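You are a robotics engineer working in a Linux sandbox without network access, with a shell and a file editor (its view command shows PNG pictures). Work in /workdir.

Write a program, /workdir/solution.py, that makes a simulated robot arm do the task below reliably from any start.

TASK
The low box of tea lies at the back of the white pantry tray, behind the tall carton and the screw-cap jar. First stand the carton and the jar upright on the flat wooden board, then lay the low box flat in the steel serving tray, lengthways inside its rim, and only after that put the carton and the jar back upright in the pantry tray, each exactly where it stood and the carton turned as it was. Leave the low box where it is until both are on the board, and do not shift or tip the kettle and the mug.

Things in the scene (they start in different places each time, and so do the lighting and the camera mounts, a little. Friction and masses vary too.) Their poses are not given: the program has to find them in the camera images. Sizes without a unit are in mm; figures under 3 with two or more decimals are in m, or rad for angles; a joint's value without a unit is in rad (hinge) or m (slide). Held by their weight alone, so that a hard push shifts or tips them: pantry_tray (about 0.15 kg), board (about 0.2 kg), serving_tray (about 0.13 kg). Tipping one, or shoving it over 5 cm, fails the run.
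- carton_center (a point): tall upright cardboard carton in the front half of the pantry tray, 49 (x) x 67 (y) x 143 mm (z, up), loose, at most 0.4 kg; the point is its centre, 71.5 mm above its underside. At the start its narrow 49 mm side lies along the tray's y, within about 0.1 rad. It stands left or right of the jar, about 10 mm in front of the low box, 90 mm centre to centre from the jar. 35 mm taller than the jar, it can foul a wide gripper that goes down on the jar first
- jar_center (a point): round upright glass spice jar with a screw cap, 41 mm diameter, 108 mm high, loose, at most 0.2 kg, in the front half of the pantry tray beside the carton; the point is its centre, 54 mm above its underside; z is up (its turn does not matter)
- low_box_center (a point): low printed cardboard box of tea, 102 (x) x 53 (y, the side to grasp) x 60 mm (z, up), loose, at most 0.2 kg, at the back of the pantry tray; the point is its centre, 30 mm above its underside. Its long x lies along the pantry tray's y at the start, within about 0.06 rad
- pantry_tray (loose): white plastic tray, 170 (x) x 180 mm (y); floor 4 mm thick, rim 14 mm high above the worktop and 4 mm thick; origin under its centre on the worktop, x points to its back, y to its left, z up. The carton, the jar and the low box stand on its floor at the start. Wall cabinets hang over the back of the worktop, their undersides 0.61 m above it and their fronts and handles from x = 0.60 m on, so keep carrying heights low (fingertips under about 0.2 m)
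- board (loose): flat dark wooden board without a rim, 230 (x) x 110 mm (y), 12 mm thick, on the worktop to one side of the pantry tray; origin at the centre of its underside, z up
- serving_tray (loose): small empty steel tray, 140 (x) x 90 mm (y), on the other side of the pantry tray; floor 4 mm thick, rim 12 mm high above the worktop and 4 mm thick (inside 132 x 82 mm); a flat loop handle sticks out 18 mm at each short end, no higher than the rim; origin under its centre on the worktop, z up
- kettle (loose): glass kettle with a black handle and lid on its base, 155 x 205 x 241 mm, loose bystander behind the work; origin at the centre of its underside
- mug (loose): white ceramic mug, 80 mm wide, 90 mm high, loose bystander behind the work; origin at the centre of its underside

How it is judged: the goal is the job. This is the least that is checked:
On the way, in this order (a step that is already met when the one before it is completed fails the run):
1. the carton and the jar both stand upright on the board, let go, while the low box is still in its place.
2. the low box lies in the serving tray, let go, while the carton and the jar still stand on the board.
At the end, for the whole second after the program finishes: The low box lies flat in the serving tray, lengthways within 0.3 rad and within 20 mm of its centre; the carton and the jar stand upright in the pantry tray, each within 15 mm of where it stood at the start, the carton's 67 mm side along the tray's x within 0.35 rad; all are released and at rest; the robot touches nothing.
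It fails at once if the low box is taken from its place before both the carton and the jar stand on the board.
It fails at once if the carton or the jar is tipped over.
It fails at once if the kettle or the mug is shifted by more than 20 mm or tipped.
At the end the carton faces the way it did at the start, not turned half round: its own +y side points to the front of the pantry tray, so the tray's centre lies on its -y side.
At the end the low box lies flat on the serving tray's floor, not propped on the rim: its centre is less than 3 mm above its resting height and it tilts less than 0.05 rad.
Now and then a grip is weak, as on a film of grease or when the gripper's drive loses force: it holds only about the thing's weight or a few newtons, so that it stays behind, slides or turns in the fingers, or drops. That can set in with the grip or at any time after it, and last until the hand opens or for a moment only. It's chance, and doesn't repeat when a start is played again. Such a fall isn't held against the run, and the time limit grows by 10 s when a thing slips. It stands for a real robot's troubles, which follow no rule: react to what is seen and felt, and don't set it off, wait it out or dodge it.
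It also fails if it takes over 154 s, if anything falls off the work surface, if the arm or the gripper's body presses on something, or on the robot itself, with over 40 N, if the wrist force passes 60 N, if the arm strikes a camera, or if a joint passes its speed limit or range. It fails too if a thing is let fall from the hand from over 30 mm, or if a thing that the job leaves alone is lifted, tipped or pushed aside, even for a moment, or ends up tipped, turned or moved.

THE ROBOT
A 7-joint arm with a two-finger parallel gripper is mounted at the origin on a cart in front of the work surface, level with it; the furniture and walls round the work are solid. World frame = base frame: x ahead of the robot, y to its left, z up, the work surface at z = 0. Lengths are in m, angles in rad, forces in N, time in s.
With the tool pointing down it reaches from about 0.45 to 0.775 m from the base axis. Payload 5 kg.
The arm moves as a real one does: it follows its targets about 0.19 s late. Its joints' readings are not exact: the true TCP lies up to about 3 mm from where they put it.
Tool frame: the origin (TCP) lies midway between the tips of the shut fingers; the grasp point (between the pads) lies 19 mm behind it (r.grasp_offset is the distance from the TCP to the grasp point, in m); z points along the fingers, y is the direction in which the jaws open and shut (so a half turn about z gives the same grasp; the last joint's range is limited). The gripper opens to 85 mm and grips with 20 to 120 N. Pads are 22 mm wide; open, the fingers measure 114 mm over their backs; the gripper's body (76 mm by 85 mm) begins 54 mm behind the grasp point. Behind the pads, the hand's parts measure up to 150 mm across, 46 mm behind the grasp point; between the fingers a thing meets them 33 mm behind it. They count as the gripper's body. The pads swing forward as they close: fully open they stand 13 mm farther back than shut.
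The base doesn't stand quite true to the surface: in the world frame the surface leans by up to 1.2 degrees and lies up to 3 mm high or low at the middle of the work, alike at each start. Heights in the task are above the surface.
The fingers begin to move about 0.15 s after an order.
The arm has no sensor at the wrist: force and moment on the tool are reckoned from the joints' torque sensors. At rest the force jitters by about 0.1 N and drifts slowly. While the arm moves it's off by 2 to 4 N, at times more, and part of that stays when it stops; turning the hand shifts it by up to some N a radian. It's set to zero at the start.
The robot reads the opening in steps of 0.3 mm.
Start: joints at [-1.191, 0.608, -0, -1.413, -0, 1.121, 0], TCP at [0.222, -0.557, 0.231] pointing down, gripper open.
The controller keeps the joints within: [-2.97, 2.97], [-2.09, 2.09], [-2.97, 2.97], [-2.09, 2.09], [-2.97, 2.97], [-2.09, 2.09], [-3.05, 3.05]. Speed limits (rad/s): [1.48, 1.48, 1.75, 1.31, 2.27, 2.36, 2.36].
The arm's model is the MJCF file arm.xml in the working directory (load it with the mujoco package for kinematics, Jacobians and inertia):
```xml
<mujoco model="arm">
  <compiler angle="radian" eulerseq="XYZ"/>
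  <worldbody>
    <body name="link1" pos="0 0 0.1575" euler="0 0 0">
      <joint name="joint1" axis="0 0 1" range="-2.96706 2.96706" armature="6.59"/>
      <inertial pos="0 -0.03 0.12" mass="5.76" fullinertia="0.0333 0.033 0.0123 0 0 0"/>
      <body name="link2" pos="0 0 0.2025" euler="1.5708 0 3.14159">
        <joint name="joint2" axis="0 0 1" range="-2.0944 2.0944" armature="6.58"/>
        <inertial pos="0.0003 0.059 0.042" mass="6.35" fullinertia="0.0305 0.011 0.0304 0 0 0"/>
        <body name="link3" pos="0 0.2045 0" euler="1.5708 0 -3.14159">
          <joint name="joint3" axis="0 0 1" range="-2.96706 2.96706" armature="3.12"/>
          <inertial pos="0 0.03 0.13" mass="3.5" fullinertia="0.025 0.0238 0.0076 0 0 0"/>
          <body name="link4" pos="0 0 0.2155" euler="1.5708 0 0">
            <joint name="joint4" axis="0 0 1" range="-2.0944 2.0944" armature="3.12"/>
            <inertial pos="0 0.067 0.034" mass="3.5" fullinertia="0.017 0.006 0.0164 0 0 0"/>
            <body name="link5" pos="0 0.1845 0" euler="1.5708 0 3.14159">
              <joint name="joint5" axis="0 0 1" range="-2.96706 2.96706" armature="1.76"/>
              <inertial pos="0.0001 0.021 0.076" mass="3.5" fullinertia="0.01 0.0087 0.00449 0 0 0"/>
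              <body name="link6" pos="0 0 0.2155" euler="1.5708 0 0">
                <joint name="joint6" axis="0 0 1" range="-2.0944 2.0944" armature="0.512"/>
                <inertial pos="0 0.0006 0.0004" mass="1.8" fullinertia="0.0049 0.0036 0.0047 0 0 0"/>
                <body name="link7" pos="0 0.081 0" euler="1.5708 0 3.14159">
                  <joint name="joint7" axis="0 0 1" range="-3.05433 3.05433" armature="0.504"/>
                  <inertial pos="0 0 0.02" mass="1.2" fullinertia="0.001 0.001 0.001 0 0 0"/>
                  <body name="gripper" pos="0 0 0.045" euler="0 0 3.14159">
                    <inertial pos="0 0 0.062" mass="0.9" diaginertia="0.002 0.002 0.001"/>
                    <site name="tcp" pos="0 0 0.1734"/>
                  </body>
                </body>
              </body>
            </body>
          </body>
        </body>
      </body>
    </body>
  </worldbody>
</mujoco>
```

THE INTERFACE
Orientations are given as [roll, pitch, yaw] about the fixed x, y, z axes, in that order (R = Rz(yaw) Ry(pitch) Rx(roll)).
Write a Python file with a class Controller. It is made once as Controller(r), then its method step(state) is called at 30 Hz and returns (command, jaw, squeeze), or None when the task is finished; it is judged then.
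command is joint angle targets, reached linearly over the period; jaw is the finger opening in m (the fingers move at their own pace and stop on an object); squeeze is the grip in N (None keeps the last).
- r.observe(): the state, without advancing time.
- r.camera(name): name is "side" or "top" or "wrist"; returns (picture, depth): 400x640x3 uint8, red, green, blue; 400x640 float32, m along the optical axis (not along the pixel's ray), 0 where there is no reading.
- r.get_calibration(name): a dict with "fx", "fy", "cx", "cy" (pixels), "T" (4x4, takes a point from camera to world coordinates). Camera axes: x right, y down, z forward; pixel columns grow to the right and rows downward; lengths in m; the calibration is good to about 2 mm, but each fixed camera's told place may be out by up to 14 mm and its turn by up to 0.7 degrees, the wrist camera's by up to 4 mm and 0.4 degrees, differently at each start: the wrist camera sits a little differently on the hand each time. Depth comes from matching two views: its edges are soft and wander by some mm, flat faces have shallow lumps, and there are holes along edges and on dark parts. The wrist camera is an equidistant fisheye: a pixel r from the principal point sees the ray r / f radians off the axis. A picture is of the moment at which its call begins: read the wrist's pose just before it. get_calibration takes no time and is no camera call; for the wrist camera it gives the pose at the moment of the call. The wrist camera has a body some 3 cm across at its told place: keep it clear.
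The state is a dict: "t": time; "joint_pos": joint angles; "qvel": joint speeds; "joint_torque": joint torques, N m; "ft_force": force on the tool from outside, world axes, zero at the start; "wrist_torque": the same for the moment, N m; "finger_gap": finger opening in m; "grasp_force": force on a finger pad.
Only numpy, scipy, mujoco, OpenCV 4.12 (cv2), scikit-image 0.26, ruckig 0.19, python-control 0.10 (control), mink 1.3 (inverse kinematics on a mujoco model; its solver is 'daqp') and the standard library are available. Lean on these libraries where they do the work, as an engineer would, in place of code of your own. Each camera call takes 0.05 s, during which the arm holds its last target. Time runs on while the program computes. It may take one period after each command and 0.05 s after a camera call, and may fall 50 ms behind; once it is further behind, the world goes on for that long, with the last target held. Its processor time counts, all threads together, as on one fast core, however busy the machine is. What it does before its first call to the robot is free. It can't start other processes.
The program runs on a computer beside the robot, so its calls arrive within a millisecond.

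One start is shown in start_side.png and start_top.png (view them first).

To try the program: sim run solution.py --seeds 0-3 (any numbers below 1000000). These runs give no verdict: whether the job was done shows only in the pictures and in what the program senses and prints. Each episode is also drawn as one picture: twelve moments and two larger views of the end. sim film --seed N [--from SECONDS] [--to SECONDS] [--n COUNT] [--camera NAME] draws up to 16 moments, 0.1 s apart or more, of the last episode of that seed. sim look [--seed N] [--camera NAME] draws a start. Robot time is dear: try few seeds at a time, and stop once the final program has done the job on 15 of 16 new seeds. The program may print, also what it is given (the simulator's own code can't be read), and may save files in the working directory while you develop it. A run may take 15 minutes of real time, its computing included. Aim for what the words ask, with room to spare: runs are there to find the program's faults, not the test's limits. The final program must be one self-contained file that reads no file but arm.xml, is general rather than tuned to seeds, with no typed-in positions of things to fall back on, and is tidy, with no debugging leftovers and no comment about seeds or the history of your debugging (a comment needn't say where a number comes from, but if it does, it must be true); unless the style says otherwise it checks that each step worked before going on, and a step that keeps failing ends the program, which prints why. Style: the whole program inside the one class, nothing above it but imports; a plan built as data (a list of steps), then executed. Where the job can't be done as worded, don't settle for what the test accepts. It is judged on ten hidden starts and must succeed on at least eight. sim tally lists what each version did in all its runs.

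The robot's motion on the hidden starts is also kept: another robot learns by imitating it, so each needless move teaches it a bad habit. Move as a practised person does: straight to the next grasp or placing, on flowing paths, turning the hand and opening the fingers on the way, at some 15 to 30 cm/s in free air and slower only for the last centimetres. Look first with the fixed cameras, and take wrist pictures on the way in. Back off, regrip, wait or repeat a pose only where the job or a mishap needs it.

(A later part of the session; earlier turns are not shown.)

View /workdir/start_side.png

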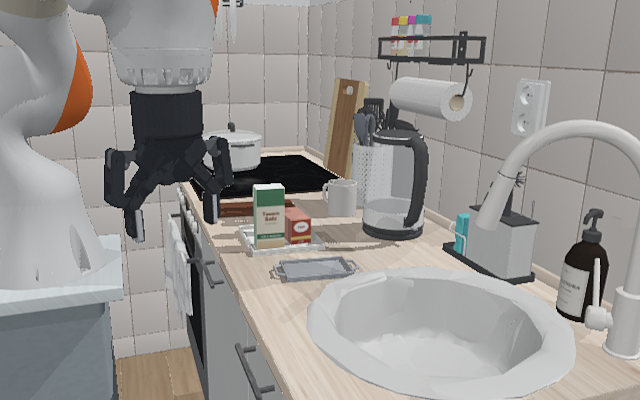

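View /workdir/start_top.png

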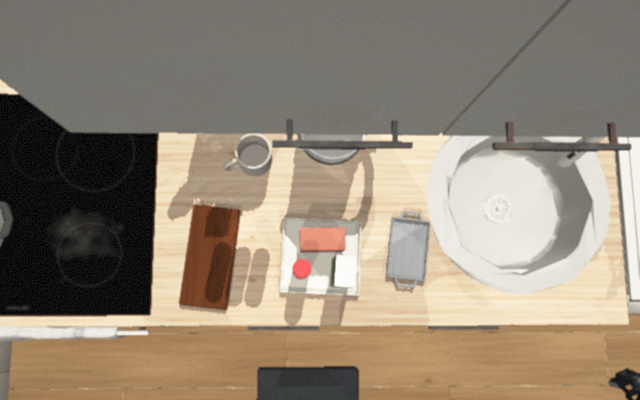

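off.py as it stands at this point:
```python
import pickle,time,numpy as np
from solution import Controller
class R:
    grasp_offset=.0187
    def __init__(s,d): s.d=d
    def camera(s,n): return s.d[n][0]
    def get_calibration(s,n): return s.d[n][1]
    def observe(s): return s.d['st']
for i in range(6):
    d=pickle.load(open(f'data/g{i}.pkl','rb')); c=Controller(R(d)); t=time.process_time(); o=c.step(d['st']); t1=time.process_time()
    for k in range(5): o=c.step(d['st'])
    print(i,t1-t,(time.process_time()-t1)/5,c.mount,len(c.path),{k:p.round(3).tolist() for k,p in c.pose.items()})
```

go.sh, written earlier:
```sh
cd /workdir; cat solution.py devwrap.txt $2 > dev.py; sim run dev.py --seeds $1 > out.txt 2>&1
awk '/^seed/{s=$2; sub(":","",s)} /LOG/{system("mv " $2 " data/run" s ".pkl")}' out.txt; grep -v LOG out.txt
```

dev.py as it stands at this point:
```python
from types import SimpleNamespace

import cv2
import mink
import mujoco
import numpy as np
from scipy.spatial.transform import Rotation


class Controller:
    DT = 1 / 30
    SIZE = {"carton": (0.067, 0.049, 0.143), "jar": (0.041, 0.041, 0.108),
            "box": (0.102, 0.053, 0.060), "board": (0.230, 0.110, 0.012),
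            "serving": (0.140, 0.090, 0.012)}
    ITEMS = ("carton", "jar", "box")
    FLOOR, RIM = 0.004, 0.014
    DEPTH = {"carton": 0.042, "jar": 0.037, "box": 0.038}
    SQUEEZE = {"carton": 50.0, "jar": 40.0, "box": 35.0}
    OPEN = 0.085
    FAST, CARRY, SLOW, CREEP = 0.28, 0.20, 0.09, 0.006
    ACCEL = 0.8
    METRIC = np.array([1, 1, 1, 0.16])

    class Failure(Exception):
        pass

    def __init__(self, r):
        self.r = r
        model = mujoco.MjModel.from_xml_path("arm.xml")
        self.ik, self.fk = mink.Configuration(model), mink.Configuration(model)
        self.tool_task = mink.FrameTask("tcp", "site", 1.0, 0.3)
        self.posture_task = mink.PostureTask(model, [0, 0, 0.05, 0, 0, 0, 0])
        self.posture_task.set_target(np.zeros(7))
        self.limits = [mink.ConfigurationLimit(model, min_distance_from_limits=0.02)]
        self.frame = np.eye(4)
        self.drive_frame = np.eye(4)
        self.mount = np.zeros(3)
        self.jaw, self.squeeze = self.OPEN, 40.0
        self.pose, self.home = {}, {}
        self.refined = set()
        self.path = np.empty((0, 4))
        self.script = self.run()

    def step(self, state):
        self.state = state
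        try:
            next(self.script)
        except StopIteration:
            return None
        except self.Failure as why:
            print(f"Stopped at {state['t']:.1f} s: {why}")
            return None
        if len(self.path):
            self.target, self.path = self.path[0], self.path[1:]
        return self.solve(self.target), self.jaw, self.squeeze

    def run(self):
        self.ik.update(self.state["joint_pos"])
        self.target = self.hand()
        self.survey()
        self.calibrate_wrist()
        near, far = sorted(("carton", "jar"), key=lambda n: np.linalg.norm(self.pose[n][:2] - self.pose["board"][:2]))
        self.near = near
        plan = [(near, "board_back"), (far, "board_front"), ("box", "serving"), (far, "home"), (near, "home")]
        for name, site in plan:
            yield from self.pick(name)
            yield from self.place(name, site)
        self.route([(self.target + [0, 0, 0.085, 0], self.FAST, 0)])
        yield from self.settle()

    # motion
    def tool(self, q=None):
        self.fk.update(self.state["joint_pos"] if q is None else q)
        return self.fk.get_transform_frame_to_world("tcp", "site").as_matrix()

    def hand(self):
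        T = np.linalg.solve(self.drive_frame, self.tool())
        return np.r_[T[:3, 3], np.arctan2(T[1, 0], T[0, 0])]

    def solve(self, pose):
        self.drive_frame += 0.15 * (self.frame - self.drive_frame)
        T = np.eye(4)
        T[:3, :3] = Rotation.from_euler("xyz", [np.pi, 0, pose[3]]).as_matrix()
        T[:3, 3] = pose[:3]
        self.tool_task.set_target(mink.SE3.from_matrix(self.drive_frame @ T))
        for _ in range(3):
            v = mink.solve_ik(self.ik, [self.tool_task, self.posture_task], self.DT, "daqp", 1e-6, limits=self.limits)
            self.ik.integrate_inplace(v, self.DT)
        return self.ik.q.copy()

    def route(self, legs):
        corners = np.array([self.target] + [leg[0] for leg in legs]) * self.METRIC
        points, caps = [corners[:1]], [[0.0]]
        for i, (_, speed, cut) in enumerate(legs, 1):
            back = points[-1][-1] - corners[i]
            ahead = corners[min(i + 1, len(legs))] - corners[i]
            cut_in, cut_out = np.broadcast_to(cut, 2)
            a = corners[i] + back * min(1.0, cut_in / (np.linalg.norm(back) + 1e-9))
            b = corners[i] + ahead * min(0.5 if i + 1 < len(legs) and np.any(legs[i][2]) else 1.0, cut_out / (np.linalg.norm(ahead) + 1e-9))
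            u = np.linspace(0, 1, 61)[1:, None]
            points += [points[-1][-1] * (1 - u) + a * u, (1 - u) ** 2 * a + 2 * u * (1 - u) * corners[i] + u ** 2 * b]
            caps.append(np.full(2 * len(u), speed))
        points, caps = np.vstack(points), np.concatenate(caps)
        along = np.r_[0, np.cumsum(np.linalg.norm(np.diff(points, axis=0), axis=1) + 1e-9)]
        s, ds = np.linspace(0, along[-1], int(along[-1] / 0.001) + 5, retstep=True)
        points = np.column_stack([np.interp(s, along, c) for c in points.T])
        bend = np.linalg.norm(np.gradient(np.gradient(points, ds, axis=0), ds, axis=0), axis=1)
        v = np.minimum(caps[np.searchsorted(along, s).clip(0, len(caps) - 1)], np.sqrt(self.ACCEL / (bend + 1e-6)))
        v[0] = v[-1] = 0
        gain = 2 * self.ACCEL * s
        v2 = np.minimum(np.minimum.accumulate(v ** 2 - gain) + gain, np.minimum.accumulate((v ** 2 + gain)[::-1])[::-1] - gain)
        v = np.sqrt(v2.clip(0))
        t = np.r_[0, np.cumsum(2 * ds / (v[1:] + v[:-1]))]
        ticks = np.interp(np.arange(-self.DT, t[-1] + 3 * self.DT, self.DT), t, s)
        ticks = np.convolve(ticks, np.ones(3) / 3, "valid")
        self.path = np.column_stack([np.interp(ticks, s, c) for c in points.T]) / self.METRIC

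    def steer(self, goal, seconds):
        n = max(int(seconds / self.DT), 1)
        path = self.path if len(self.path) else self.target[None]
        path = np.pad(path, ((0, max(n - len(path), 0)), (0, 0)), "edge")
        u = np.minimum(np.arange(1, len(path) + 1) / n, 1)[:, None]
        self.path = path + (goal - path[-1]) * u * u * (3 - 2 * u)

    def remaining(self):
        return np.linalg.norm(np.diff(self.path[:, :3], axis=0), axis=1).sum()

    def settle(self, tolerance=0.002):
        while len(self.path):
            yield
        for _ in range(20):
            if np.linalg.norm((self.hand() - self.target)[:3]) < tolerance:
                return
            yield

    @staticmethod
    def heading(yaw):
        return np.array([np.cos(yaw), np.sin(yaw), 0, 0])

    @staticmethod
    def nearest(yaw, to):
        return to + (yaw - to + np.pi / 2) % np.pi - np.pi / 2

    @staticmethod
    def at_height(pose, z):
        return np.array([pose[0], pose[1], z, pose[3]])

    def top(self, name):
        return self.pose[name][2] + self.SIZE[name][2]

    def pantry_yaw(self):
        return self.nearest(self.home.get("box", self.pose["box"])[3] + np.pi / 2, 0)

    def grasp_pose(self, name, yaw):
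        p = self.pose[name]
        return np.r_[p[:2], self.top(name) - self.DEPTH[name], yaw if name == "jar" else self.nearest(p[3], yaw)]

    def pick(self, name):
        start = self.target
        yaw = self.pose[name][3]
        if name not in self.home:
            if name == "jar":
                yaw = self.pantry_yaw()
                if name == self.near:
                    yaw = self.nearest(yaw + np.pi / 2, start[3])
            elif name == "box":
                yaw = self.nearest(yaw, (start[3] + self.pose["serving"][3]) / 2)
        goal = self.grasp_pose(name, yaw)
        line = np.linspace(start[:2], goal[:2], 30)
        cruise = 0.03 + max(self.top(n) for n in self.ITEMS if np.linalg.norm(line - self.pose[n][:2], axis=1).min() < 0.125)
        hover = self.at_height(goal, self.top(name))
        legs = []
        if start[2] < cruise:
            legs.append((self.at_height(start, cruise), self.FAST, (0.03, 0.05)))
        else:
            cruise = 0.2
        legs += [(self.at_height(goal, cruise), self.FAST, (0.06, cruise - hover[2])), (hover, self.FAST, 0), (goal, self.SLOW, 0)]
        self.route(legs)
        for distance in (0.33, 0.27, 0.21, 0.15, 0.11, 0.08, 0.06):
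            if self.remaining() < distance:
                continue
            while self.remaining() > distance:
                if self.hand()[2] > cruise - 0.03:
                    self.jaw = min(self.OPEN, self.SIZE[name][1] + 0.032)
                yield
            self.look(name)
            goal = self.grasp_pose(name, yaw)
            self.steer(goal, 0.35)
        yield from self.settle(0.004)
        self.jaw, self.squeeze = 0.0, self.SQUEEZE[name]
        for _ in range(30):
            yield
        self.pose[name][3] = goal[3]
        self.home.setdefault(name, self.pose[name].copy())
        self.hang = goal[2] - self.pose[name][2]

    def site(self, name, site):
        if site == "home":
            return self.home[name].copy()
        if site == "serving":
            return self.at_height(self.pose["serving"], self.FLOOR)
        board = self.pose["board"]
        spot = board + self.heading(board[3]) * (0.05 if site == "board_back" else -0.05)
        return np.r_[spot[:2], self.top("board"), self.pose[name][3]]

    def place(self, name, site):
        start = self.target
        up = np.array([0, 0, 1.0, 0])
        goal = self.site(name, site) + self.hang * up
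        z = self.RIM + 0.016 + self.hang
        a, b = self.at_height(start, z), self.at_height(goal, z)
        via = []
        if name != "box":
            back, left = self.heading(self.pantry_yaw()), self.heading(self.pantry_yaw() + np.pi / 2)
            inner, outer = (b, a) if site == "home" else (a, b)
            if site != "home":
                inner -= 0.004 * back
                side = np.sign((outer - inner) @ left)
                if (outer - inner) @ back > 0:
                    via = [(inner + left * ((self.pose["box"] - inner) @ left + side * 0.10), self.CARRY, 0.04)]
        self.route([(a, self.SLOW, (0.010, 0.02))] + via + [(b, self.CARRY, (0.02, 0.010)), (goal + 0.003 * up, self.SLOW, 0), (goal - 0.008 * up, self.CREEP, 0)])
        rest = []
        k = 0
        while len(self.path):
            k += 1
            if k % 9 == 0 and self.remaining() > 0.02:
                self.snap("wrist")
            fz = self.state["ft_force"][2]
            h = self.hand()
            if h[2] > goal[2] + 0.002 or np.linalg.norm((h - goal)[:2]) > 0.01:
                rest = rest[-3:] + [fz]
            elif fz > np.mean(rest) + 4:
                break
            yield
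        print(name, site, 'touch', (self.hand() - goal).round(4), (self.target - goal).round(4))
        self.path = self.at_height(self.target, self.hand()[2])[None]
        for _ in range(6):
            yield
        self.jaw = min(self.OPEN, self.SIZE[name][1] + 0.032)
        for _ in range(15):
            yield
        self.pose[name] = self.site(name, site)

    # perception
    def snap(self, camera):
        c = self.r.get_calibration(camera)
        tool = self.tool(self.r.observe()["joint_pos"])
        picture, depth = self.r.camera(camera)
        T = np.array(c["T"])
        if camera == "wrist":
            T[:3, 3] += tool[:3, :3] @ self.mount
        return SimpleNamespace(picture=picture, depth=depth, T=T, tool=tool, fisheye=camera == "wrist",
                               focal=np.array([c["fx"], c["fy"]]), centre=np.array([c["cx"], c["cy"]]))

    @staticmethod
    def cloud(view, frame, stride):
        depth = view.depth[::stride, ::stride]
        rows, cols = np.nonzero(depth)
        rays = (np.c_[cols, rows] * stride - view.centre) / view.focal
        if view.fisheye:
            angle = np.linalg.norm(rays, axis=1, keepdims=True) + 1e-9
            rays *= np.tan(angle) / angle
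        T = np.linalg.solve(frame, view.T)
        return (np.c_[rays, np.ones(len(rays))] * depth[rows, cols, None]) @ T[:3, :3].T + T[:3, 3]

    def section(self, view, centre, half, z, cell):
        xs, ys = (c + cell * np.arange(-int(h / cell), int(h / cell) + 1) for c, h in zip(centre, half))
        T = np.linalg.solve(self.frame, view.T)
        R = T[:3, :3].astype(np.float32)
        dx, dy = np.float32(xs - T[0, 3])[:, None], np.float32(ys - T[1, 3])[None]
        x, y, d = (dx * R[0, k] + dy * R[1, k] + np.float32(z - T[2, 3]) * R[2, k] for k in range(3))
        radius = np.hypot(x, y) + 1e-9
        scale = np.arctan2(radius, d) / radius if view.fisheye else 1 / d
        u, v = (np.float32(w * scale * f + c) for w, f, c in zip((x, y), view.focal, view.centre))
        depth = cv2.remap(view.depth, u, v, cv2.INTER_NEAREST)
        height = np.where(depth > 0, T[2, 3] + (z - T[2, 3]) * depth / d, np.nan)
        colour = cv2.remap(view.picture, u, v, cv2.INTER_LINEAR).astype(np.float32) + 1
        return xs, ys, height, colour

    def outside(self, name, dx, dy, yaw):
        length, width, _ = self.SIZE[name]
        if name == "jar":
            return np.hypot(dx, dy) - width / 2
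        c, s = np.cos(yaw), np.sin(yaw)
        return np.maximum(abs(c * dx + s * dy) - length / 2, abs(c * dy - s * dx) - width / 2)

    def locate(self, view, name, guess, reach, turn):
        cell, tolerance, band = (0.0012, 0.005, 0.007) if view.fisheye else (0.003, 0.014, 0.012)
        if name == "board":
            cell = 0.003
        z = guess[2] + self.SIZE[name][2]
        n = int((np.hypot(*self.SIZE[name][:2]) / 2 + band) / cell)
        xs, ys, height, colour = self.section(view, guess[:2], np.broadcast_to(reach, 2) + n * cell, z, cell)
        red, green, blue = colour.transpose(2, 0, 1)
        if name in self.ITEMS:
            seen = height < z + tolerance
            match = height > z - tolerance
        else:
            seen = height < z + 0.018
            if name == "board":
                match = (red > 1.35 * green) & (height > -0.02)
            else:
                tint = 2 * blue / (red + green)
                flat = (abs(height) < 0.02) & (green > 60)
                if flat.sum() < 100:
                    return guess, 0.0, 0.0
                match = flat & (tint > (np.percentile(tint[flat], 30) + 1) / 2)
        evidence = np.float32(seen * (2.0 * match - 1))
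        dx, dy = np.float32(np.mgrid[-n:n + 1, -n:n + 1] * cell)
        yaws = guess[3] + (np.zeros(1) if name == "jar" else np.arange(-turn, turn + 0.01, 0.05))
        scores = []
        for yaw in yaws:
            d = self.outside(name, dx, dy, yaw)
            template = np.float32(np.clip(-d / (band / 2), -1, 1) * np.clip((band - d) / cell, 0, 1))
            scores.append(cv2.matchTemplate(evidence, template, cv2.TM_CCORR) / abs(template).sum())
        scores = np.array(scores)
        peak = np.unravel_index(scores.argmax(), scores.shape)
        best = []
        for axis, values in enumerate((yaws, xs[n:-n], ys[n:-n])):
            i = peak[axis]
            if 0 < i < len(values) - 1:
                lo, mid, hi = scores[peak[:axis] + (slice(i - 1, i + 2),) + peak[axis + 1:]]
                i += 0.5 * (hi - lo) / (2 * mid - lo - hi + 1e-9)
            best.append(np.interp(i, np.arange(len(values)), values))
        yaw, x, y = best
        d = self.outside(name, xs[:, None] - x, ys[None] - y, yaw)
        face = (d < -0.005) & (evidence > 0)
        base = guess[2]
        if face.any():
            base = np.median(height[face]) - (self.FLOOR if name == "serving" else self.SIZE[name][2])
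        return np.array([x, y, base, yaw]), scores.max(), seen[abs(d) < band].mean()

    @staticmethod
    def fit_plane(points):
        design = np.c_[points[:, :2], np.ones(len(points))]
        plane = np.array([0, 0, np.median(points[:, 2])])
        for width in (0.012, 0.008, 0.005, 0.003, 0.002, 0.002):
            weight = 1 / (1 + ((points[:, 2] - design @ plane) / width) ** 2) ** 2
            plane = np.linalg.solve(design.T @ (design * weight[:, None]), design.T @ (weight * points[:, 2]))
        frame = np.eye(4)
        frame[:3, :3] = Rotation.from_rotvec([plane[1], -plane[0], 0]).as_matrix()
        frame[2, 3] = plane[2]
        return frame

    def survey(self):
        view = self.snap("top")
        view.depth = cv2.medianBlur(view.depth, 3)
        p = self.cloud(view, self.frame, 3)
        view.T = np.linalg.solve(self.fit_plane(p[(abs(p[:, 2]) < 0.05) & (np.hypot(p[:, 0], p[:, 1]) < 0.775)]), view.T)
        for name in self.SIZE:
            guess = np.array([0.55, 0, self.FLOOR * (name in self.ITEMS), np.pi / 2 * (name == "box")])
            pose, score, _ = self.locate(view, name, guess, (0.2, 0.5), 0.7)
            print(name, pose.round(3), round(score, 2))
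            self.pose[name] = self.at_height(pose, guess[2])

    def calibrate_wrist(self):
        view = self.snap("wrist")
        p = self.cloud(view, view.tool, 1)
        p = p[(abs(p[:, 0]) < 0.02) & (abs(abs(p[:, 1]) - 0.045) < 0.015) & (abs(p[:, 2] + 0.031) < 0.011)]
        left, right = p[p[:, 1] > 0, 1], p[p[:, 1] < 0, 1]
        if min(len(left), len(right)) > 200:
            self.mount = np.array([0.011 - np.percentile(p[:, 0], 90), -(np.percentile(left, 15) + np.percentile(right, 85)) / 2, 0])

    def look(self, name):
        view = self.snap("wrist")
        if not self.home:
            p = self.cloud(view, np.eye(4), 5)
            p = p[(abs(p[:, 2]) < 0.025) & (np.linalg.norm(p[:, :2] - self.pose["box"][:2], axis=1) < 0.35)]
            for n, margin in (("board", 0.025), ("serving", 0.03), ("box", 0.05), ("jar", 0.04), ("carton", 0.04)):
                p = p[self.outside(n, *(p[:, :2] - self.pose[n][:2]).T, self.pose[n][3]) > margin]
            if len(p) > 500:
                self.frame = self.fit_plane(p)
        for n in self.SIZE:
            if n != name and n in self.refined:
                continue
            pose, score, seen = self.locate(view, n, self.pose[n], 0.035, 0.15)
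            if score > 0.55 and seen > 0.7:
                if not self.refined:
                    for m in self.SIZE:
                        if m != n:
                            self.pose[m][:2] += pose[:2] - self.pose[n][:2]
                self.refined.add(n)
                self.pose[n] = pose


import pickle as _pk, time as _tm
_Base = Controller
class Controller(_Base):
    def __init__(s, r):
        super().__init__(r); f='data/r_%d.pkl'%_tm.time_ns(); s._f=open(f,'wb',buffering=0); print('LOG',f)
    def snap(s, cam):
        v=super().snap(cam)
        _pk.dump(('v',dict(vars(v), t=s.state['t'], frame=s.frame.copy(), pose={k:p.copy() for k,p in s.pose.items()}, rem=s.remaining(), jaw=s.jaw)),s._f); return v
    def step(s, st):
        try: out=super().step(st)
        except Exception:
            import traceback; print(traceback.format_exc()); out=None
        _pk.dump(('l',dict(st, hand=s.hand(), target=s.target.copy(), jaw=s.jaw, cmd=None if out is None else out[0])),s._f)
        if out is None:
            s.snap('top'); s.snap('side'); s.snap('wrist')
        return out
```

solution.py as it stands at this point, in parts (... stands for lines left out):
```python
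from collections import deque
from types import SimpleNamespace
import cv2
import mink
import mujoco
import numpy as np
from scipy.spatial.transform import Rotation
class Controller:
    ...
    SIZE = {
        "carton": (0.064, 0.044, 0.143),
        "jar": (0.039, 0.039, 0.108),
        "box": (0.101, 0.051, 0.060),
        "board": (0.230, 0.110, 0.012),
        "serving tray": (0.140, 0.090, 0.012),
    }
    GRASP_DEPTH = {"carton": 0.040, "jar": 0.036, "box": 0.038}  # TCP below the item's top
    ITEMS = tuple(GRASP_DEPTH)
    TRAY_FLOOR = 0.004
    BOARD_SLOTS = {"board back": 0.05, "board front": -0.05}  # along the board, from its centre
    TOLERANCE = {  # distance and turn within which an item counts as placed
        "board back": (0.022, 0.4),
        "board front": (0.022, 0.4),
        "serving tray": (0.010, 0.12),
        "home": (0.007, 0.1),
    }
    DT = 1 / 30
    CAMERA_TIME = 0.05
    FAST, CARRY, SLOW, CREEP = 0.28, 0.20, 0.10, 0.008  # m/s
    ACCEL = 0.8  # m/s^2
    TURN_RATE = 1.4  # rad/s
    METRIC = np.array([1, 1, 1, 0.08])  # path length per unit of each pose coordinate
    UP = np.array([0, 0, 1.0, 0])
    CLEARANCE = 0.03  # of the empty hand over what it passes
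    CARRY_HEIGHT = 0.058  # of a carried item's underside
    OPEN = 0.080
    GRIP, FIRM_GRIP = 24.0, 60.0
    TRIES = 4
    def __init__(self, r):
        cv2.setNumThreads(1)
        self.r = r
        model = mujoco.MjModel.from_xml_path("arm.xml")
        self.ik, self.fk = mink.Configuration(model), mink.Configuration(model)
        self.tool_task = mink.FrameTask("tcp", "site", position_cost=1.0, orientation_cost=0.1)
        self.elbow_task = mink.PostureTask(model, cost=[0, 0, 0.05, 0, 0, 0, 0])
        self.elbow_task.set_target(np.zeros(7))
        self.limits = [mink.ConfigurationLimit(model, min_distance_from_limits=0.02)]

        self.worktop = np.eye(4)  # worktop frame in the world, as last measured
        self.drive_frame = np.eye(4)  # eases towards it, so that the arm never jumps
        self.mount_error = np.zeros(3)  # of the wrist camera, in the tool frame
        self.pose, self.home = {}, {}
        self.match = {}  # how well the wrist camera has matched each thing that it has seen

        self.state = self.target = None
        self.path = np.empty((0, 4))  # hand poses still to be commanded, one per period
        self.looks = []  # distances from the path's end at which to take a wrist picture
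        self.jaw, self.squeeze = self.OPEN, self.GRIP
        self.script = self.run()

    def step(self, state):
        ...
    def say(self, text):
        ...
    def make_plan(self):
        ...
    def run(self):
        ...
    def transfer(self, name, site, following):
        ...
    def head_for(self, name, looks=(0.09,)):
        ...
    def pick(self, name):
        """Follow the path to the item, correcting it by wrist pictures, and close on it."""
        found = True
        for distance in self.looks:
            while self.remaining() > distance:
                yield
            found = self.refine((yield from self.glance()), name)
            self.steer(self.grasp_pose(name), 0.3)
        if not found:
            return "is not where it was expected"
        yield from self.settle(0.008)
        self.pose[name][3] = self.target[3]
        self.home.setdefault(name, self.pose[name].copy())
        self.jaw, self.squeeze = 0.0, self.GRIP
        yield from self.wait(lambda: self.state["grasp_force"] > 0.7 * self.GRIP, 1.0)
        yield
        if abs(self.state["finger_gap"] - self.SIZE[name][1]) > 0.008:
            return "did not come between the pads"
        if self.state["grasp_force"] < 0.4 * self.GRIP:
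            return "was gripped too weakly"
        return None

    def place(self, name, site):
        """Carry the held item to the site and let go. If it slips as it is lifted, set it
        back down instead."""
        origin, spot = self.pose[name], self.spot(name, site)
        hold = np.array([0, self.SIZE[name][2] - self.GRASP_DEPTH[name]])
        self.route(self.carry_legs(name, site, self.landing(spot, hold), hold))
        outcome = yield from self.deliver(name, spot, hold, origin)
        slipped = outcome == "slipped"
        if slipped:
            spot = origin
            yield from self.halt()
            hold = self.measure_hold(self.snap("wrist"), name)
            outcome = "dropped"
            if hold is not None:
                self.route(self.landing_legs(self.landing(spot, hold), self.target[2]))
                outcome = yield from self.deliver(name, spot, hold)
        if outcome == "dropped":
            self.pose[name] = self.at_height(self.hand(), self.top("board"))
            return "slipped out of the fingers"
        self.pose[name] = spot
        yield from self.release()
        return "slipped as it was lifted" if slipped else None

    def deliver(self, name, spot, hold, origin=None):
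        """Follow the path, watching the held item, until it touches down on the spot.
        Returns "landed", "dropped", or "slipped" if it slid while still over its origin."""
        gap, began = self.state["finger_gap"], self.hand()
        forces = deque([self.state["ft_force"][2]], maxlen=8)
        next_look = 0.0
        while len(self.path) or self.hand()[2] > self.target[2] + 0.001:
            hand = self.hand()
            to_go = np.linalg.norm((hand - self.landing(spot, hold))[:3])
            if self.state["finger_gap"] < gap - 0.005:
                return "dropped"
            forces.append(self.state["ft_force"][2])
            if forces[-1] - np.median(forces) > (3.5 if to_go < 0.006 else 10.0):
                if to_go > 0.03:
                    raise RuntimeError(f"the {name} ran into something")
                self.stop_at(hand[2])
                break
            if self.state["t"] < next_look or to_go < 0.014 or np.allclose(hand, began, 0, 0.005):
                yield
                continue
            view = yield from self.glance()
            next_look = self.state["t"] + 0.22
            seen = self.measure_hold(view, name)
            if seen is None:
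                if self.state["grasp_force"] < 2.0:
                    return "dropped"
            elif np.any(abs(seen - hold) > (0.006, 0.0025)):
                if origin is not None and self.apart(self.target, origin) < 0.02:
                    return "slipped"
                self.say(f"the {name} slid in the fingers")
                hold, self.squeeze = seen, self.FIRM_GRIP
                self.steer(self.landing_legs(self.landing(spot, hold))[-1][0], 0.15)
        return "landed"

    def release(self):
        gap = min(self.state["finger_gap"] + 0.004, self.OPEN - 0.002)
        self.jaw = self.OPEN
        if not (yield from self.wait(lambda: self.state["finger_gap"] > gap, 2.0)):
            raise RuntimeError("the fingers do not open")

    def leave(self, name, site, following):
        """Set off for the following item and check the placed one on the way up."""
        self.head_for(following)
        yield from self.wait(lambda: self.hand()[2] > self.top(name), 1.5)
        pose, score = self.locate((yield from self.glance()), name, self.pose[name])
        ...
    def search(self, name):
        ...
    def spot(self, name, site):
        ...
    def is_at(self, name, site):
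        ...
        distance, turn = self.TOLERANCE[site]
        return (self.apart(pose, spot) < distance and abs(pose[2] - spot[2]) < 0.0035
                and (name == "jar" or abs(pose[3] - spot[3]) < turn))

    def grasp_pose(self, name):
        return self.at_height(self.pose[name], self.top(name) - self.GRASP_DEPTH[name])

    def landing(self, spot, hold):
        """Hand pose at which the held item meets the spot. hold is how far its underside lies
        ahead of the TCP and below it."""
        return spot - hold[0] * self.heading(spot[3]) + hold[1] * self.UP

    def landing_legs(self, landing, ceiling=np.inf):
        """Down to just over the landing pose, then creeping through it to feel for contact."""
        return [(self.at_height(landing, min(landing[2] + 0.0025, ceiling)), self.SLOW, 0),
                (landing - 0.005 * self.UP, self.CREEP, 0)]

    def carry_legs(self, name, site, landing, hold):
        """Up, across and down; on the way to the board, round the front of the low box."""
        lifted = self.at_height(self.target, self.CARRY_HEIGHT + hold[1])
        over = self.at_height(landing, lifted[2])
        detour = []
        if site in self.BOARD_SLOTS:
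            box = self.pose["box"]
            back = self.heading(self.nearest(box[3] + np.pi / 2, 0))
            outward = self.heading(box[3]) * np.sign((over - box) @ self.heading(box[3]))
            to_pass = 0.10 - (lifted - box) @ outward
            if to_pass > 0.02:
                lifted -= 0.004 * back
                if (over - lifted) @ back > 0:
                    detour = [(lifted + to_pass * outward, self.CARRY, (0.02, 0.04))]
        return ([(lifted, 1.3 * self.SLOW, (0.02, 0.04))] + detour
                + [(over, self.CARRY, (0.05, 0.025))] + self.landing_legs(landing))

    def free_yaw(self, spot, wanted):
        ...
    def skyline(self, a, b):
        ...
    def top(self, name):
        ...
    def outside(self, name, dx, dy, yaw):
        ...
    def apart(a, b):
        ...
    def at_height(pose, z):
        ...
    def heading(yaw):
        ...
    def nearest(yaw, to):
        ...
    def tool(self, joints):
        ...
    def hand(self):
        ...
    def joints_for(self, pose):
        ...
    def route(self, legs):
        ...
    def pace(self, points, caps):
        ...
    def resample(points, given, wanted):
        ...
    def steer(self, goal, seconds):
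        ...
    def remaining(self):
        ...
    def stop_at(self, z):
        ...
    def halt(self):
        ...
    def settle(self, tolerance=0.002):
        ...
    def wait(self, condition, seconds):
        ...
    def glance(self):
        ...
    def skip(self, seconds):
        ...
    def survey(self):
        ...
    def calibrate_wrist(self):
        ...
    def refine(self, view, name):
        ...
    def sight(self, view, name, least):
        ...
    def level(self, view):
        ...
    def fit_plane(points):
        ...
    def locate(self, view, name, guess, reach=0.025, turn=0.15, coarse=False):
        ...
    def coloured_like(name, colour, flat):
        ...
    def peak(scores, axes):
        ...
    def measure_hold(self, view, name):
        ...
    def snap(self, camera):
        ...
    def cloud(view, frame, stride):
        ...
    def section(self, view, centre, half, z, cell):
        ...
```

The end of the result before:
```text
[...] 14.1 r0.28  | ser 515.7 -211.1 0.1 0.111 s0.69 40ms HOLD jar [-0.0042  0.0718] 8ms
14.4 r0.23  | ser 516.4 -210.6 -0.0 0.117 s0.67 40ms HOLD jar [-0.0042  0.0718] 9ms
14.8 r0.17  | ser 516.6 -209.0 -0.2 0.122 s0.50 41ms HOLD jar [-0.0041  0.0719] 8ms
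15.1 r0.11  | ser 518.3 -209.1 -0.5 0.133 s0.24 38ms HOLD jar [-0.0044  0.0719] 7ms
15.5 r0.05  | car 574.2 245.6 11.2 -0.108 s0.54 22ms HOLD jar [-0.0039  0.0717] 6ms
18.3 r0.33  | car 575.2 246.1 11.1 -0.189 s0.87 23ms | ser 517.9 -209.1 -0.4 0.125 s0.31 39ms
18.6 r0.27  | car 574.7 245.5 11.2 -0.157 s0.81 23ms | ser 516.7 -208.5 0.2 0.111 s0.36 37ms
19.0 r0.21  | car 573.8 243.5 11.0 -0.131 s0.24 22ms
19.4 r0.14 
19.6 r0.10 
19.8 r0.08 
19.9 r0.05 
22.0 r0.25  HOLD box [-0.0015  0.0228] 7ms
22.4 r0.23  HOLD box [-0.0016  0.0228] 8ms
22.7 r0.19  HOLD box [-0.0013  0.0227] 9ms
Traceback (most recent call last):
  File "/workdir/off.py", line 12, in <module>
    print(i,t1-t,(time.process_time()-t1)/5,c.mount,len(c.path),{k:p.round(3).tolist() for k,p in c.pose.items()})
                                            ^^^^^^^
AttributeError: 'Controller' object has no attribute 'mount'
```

```bash
cd /workdir; python - <<'E'
s=open('solution.py').read()
s=s.replace('''        hold = np.array([0, self.SIZE[name][2] - self.GRASP_DEPTH[name]])
        self.route(self.carry_legs(name, site, self.landing(spot, hold), hold))
        outcome = yield from self.deliver(name, spot, hold, origin)
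''','''        self.route(self.carry_legs(site, self.landing(spot)))
        outcome = yield from self.deliver(name, spot, origin)
''')
s=s.replace('''            hold = self.measure_hold(self.snap("wrist"), name)
            outcome = "dropped"
            if hold is not None:
                self.route(self.landing_legs(self.landing(spot, hold), self.target[2]))
                outcome = yield from self.deliver(name, spot, hold)
''','''            outcome = self.check_hold(self.snap("wrist"), name)
            if outcome != "dropped":
                self.route(self.landing_legs(self.landing(spot), self.target[2]))
                outcome = yield from self.deliver(name, spot)
''')
a=s.index('            seen = self.measure_hold(view, name)\n'); b=s.index('        return "landed"')
s=s[:a]+'''            grip = self.check_hold(view, name)
            if grip == "dropped":
                return grip
            if grip == "slipped":
                if origin is not None and self.apart(self.target, origin) < 0.02:
                    return grip
                self.say(f"the {name} slid in the fingers")
                self.squeeze = self.FIRM_GRIP
                self.steer(self.landing(spot) - self.OVERTRAVEL * self.UP, 0.15)
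'''+s[b:]
s=s.replace('''        return "landed"
''','''        return "landed"

    def check_hold(self, view, name):
        """Follow the item's place in the hand: "held", "slipped" or "dropped"."""
        seen = self.measure_hold(view, name)
        if seen is None:
            return "dropped" if self.state["grasp_force"] < 2.0 else "held"
        shift = seen - self.hold_seen
        if np.all(abs(shift) < (0.004, 0.002)):
            return "held"
        self.hold, self.hold_seen = self.hold + shift, seen
        return "slipped"
''')
s=s.replace("def deliver(self, name, spot, hold, origin=None)","def deliver(self, name, spot, origin=None)").replace("hand - self.landing(spot, hold)","hand - self.landing(spot)")
s=s.replace('''0.7 * self.GRIP, 1.0)
        yield
''','''0.7 * self.GRIP, 1.0)
        self.hold_seen = self.measure_hold(self.snap("wrist"), name)
''').replace('''        if abs(self.state["finger_gap"] - self.SIZE[name][1]) > 0.008:''','''        if self.hold_seen is None or abs(self.state["finger_gap"] - self.SIZE[name][1]) > 0.008:''')
s=s.replace('''            return "was gripped too weakly"
''','''            return "was gripped too weakly"
        ahead, below = self.hold_seen
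        # The grasp centres the item better than its one visible edge can tell.
        self.hold = np.array([ahead if abs(ahead) > 0.009 else 0.0, below])
''')
s=s.replace('''    def landing(self, spot, hold):
        """Hand pose at which the held item meets the spot. hold is how far its underside lies
        ahead of the TCP and below it."""
        return spot - hold[0] * self.heading(spot[3]) + hold[1] * self.UP
''','''    def landing(self, spot):
        """The hand pose at which the held item meets the spot."""
        return spot - self.hold[0] * self.heading(spot[3]) + self.hold[1] * self.UP
''').replace("def carry_legs(self, name, site, landing, hold)","def carry_legs(self, site, landing)").replace("self.CARRY_HEIGHT + hold[1]","self.CARRY_HEIGHT + self.hold[1]")
s=s.replace('''that it has seen
''','''that it has seen
        self.hold = self.hold_seen = None  # held item's underside: (ahead of, below) the TCP
''')
open('solution.py','w').write(s)
E
sed -i 's/c.mount,/c.mount_error,/' off.py; sed -i 's/s.frame.copy/s.worktop.copy/' devwrap.txt; python off.py && time bash go.sh 0-3
```

```text
0 0.27654773300000013 0.0032177573999999875 [-0.00171646  0.00137102  0.        ] 84 {'box': [0.546, -0.007, 0.004, 1.423], 'carton': [0.487, 0.05, 0.004, -0.211], 'jar': [0.469, -0.038, 0.004, -1.441], 'board': [0.507, -0.203, 0.0, 0.046], 'serving tray': [0.529, 0.256, 0.0, -0.159]}
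1 0.4268457860000001 0.0028746403999999615 [-0.00147938 -0.0027602   0.        ] 93 {'box': [0.508, 0.055, 0.004, 1.795], 'carton': [0.43, 0.09, 0.004, 0.1], 'jar': [0.443, 0.004, 0.004, 0.0], 'board': [0.482, 0.267, 0.0, -0.019], 'serving tray': [0.497, -0.196, 0.0, 0.13]}
2 0.4976212480000002 0.0033374546000000116 [-0.0027387   0.00058861  0.        ] 86 {'box': [0.567, 0.044, 0.004, 1.668], 'carton': [0.496, -0.006, 0.004, -0.074], 'jar': [0.492, 0.086, 0.004, 0.0], 'board': [0.519, -0.202, 0.0, 0.093], 'serving tray': [0.522, 0.258, 0.0, 0.053]}
3 0.4626644080000002 0.003221068999999943 [0.00070735 0.00026645 0.        ] 81 {'box': [0.563, -0.026, 0.004, 1.551], 'carton': [0.487, -0.063, 0.004, 0.056], 'jar': [0.491, 0.023, 0.004, 0.0], 'board': [0.512, -0.218, 0.0, 0.083], 'serving tray': [0.517, 0.241, 0.0, -0.013]}
4 0.5200479739999997 0.0032957533999999457 [0.00127772 0.00014413 0.        ] 90 {'box': [0.501, 0.015, 0.004, 1.693], 'carton': [0.42, 0.057, 0.004, -0.051], 'jar': [0.436, -0.034, 0.004, 0.0], 'board': [0.487, 0.249, 0.0, 0.017], 'serving tray': [0.468, -0.204, 0.0, 0.036]}
5 0.500396319 0.002959041200000101 [0.00308748 0.00099453 0.        ] 98 {'box': [0.553, 0.054, 0.004, 1.596], 'carton': [0.474, 0.008, 0.004, -0.203], 'jar': [0.484, 0.1, 0.004, -1.291], 'board': [0.488, 0.248, 0.0, -0.115], 'serving tray': [0.46, -0.204, 0.0, -0.101]}
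seed 0: ran (32.35 s)
  peaks (forces smoothed over 0.04 s; joint_speed as a share of its limit): {'wrist_N': 29.25, 'joint_speed': 0.75}
  printed:
      7.0 s  jar to board back: 0.5 mm off
     12.7 s  carton to board front: 2.4 mm off
     18.5 s  box to serving tray: 0.4 mm off
     25.1 s  carton to home: 1.3 mm off
     30.4 s  jar to home: 1.8 mm off
     30.9 s  done
seed 1: ran (32.7 s)
  peaks (forces smoothed over 0.04 s; joint_speed as a share of its limit): {'wrist_N': 40.06, 'joint_speed': 0.64}
  printed:
      7.2 s  carton to board back: 0.9 mm off
     13.0 s  jar to board front: 0.7 mm off
     18.9 s  box to serving tray: 0.2 mm off
     25.5 s  jar to home: 0.7 mm off
     31.0 s  carton to home: 1.1 mm off
     31.2 s  done
seed 2: ran (32.86 s, 0.06 s of it while the program computed)
  peaks (forces smoothed over 0.04 s; joint_speed as a share of its limit): {'wrist_N': 29.02, 'joint_speed': 0.76}
  printed:
      7.1 s  carton to board back: 1.7 mm off
     13.0 s  jar to board front: 1.5 mm off
     18.9 s  box to serving tray: 1.0 mm off
     25.6 s  jar to home: 1.6 mm off
     31.1 s  carton to home: 1.2 mm off
     31.4 s  done
seed 3: ran (32.08 s)
  peaks (forces smoothed over 0.04 s; joint_speed as a share of its limit): {'wrist_N': 24.07, 'joint_speed': 0.76}
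  printed:
      6.7 s  carton to board back: 2.4 mm off
     12.3 s  jar to board front: 0.8 mm off
     18.5 s  box to serving tray: 0.3 mm off
     25.1 s  jar to home: 1.1 mm off
     30.4 s  carton to home: 1.0 mm off
     30.6 s  done
seed 0 drawn, picture: /workdir/pics/film_13_0.png
seed 1 drawn, picture: /workdir/pics/film_13_1.png
seed 2 drawn, picture: /workdir/pics/film_13_2.png
seed 3 drawn, picture: /workdir/pics/film_13_3.png
4 run

real	2m40.356s
user	0m0.068s
sys	0m0.034s
```

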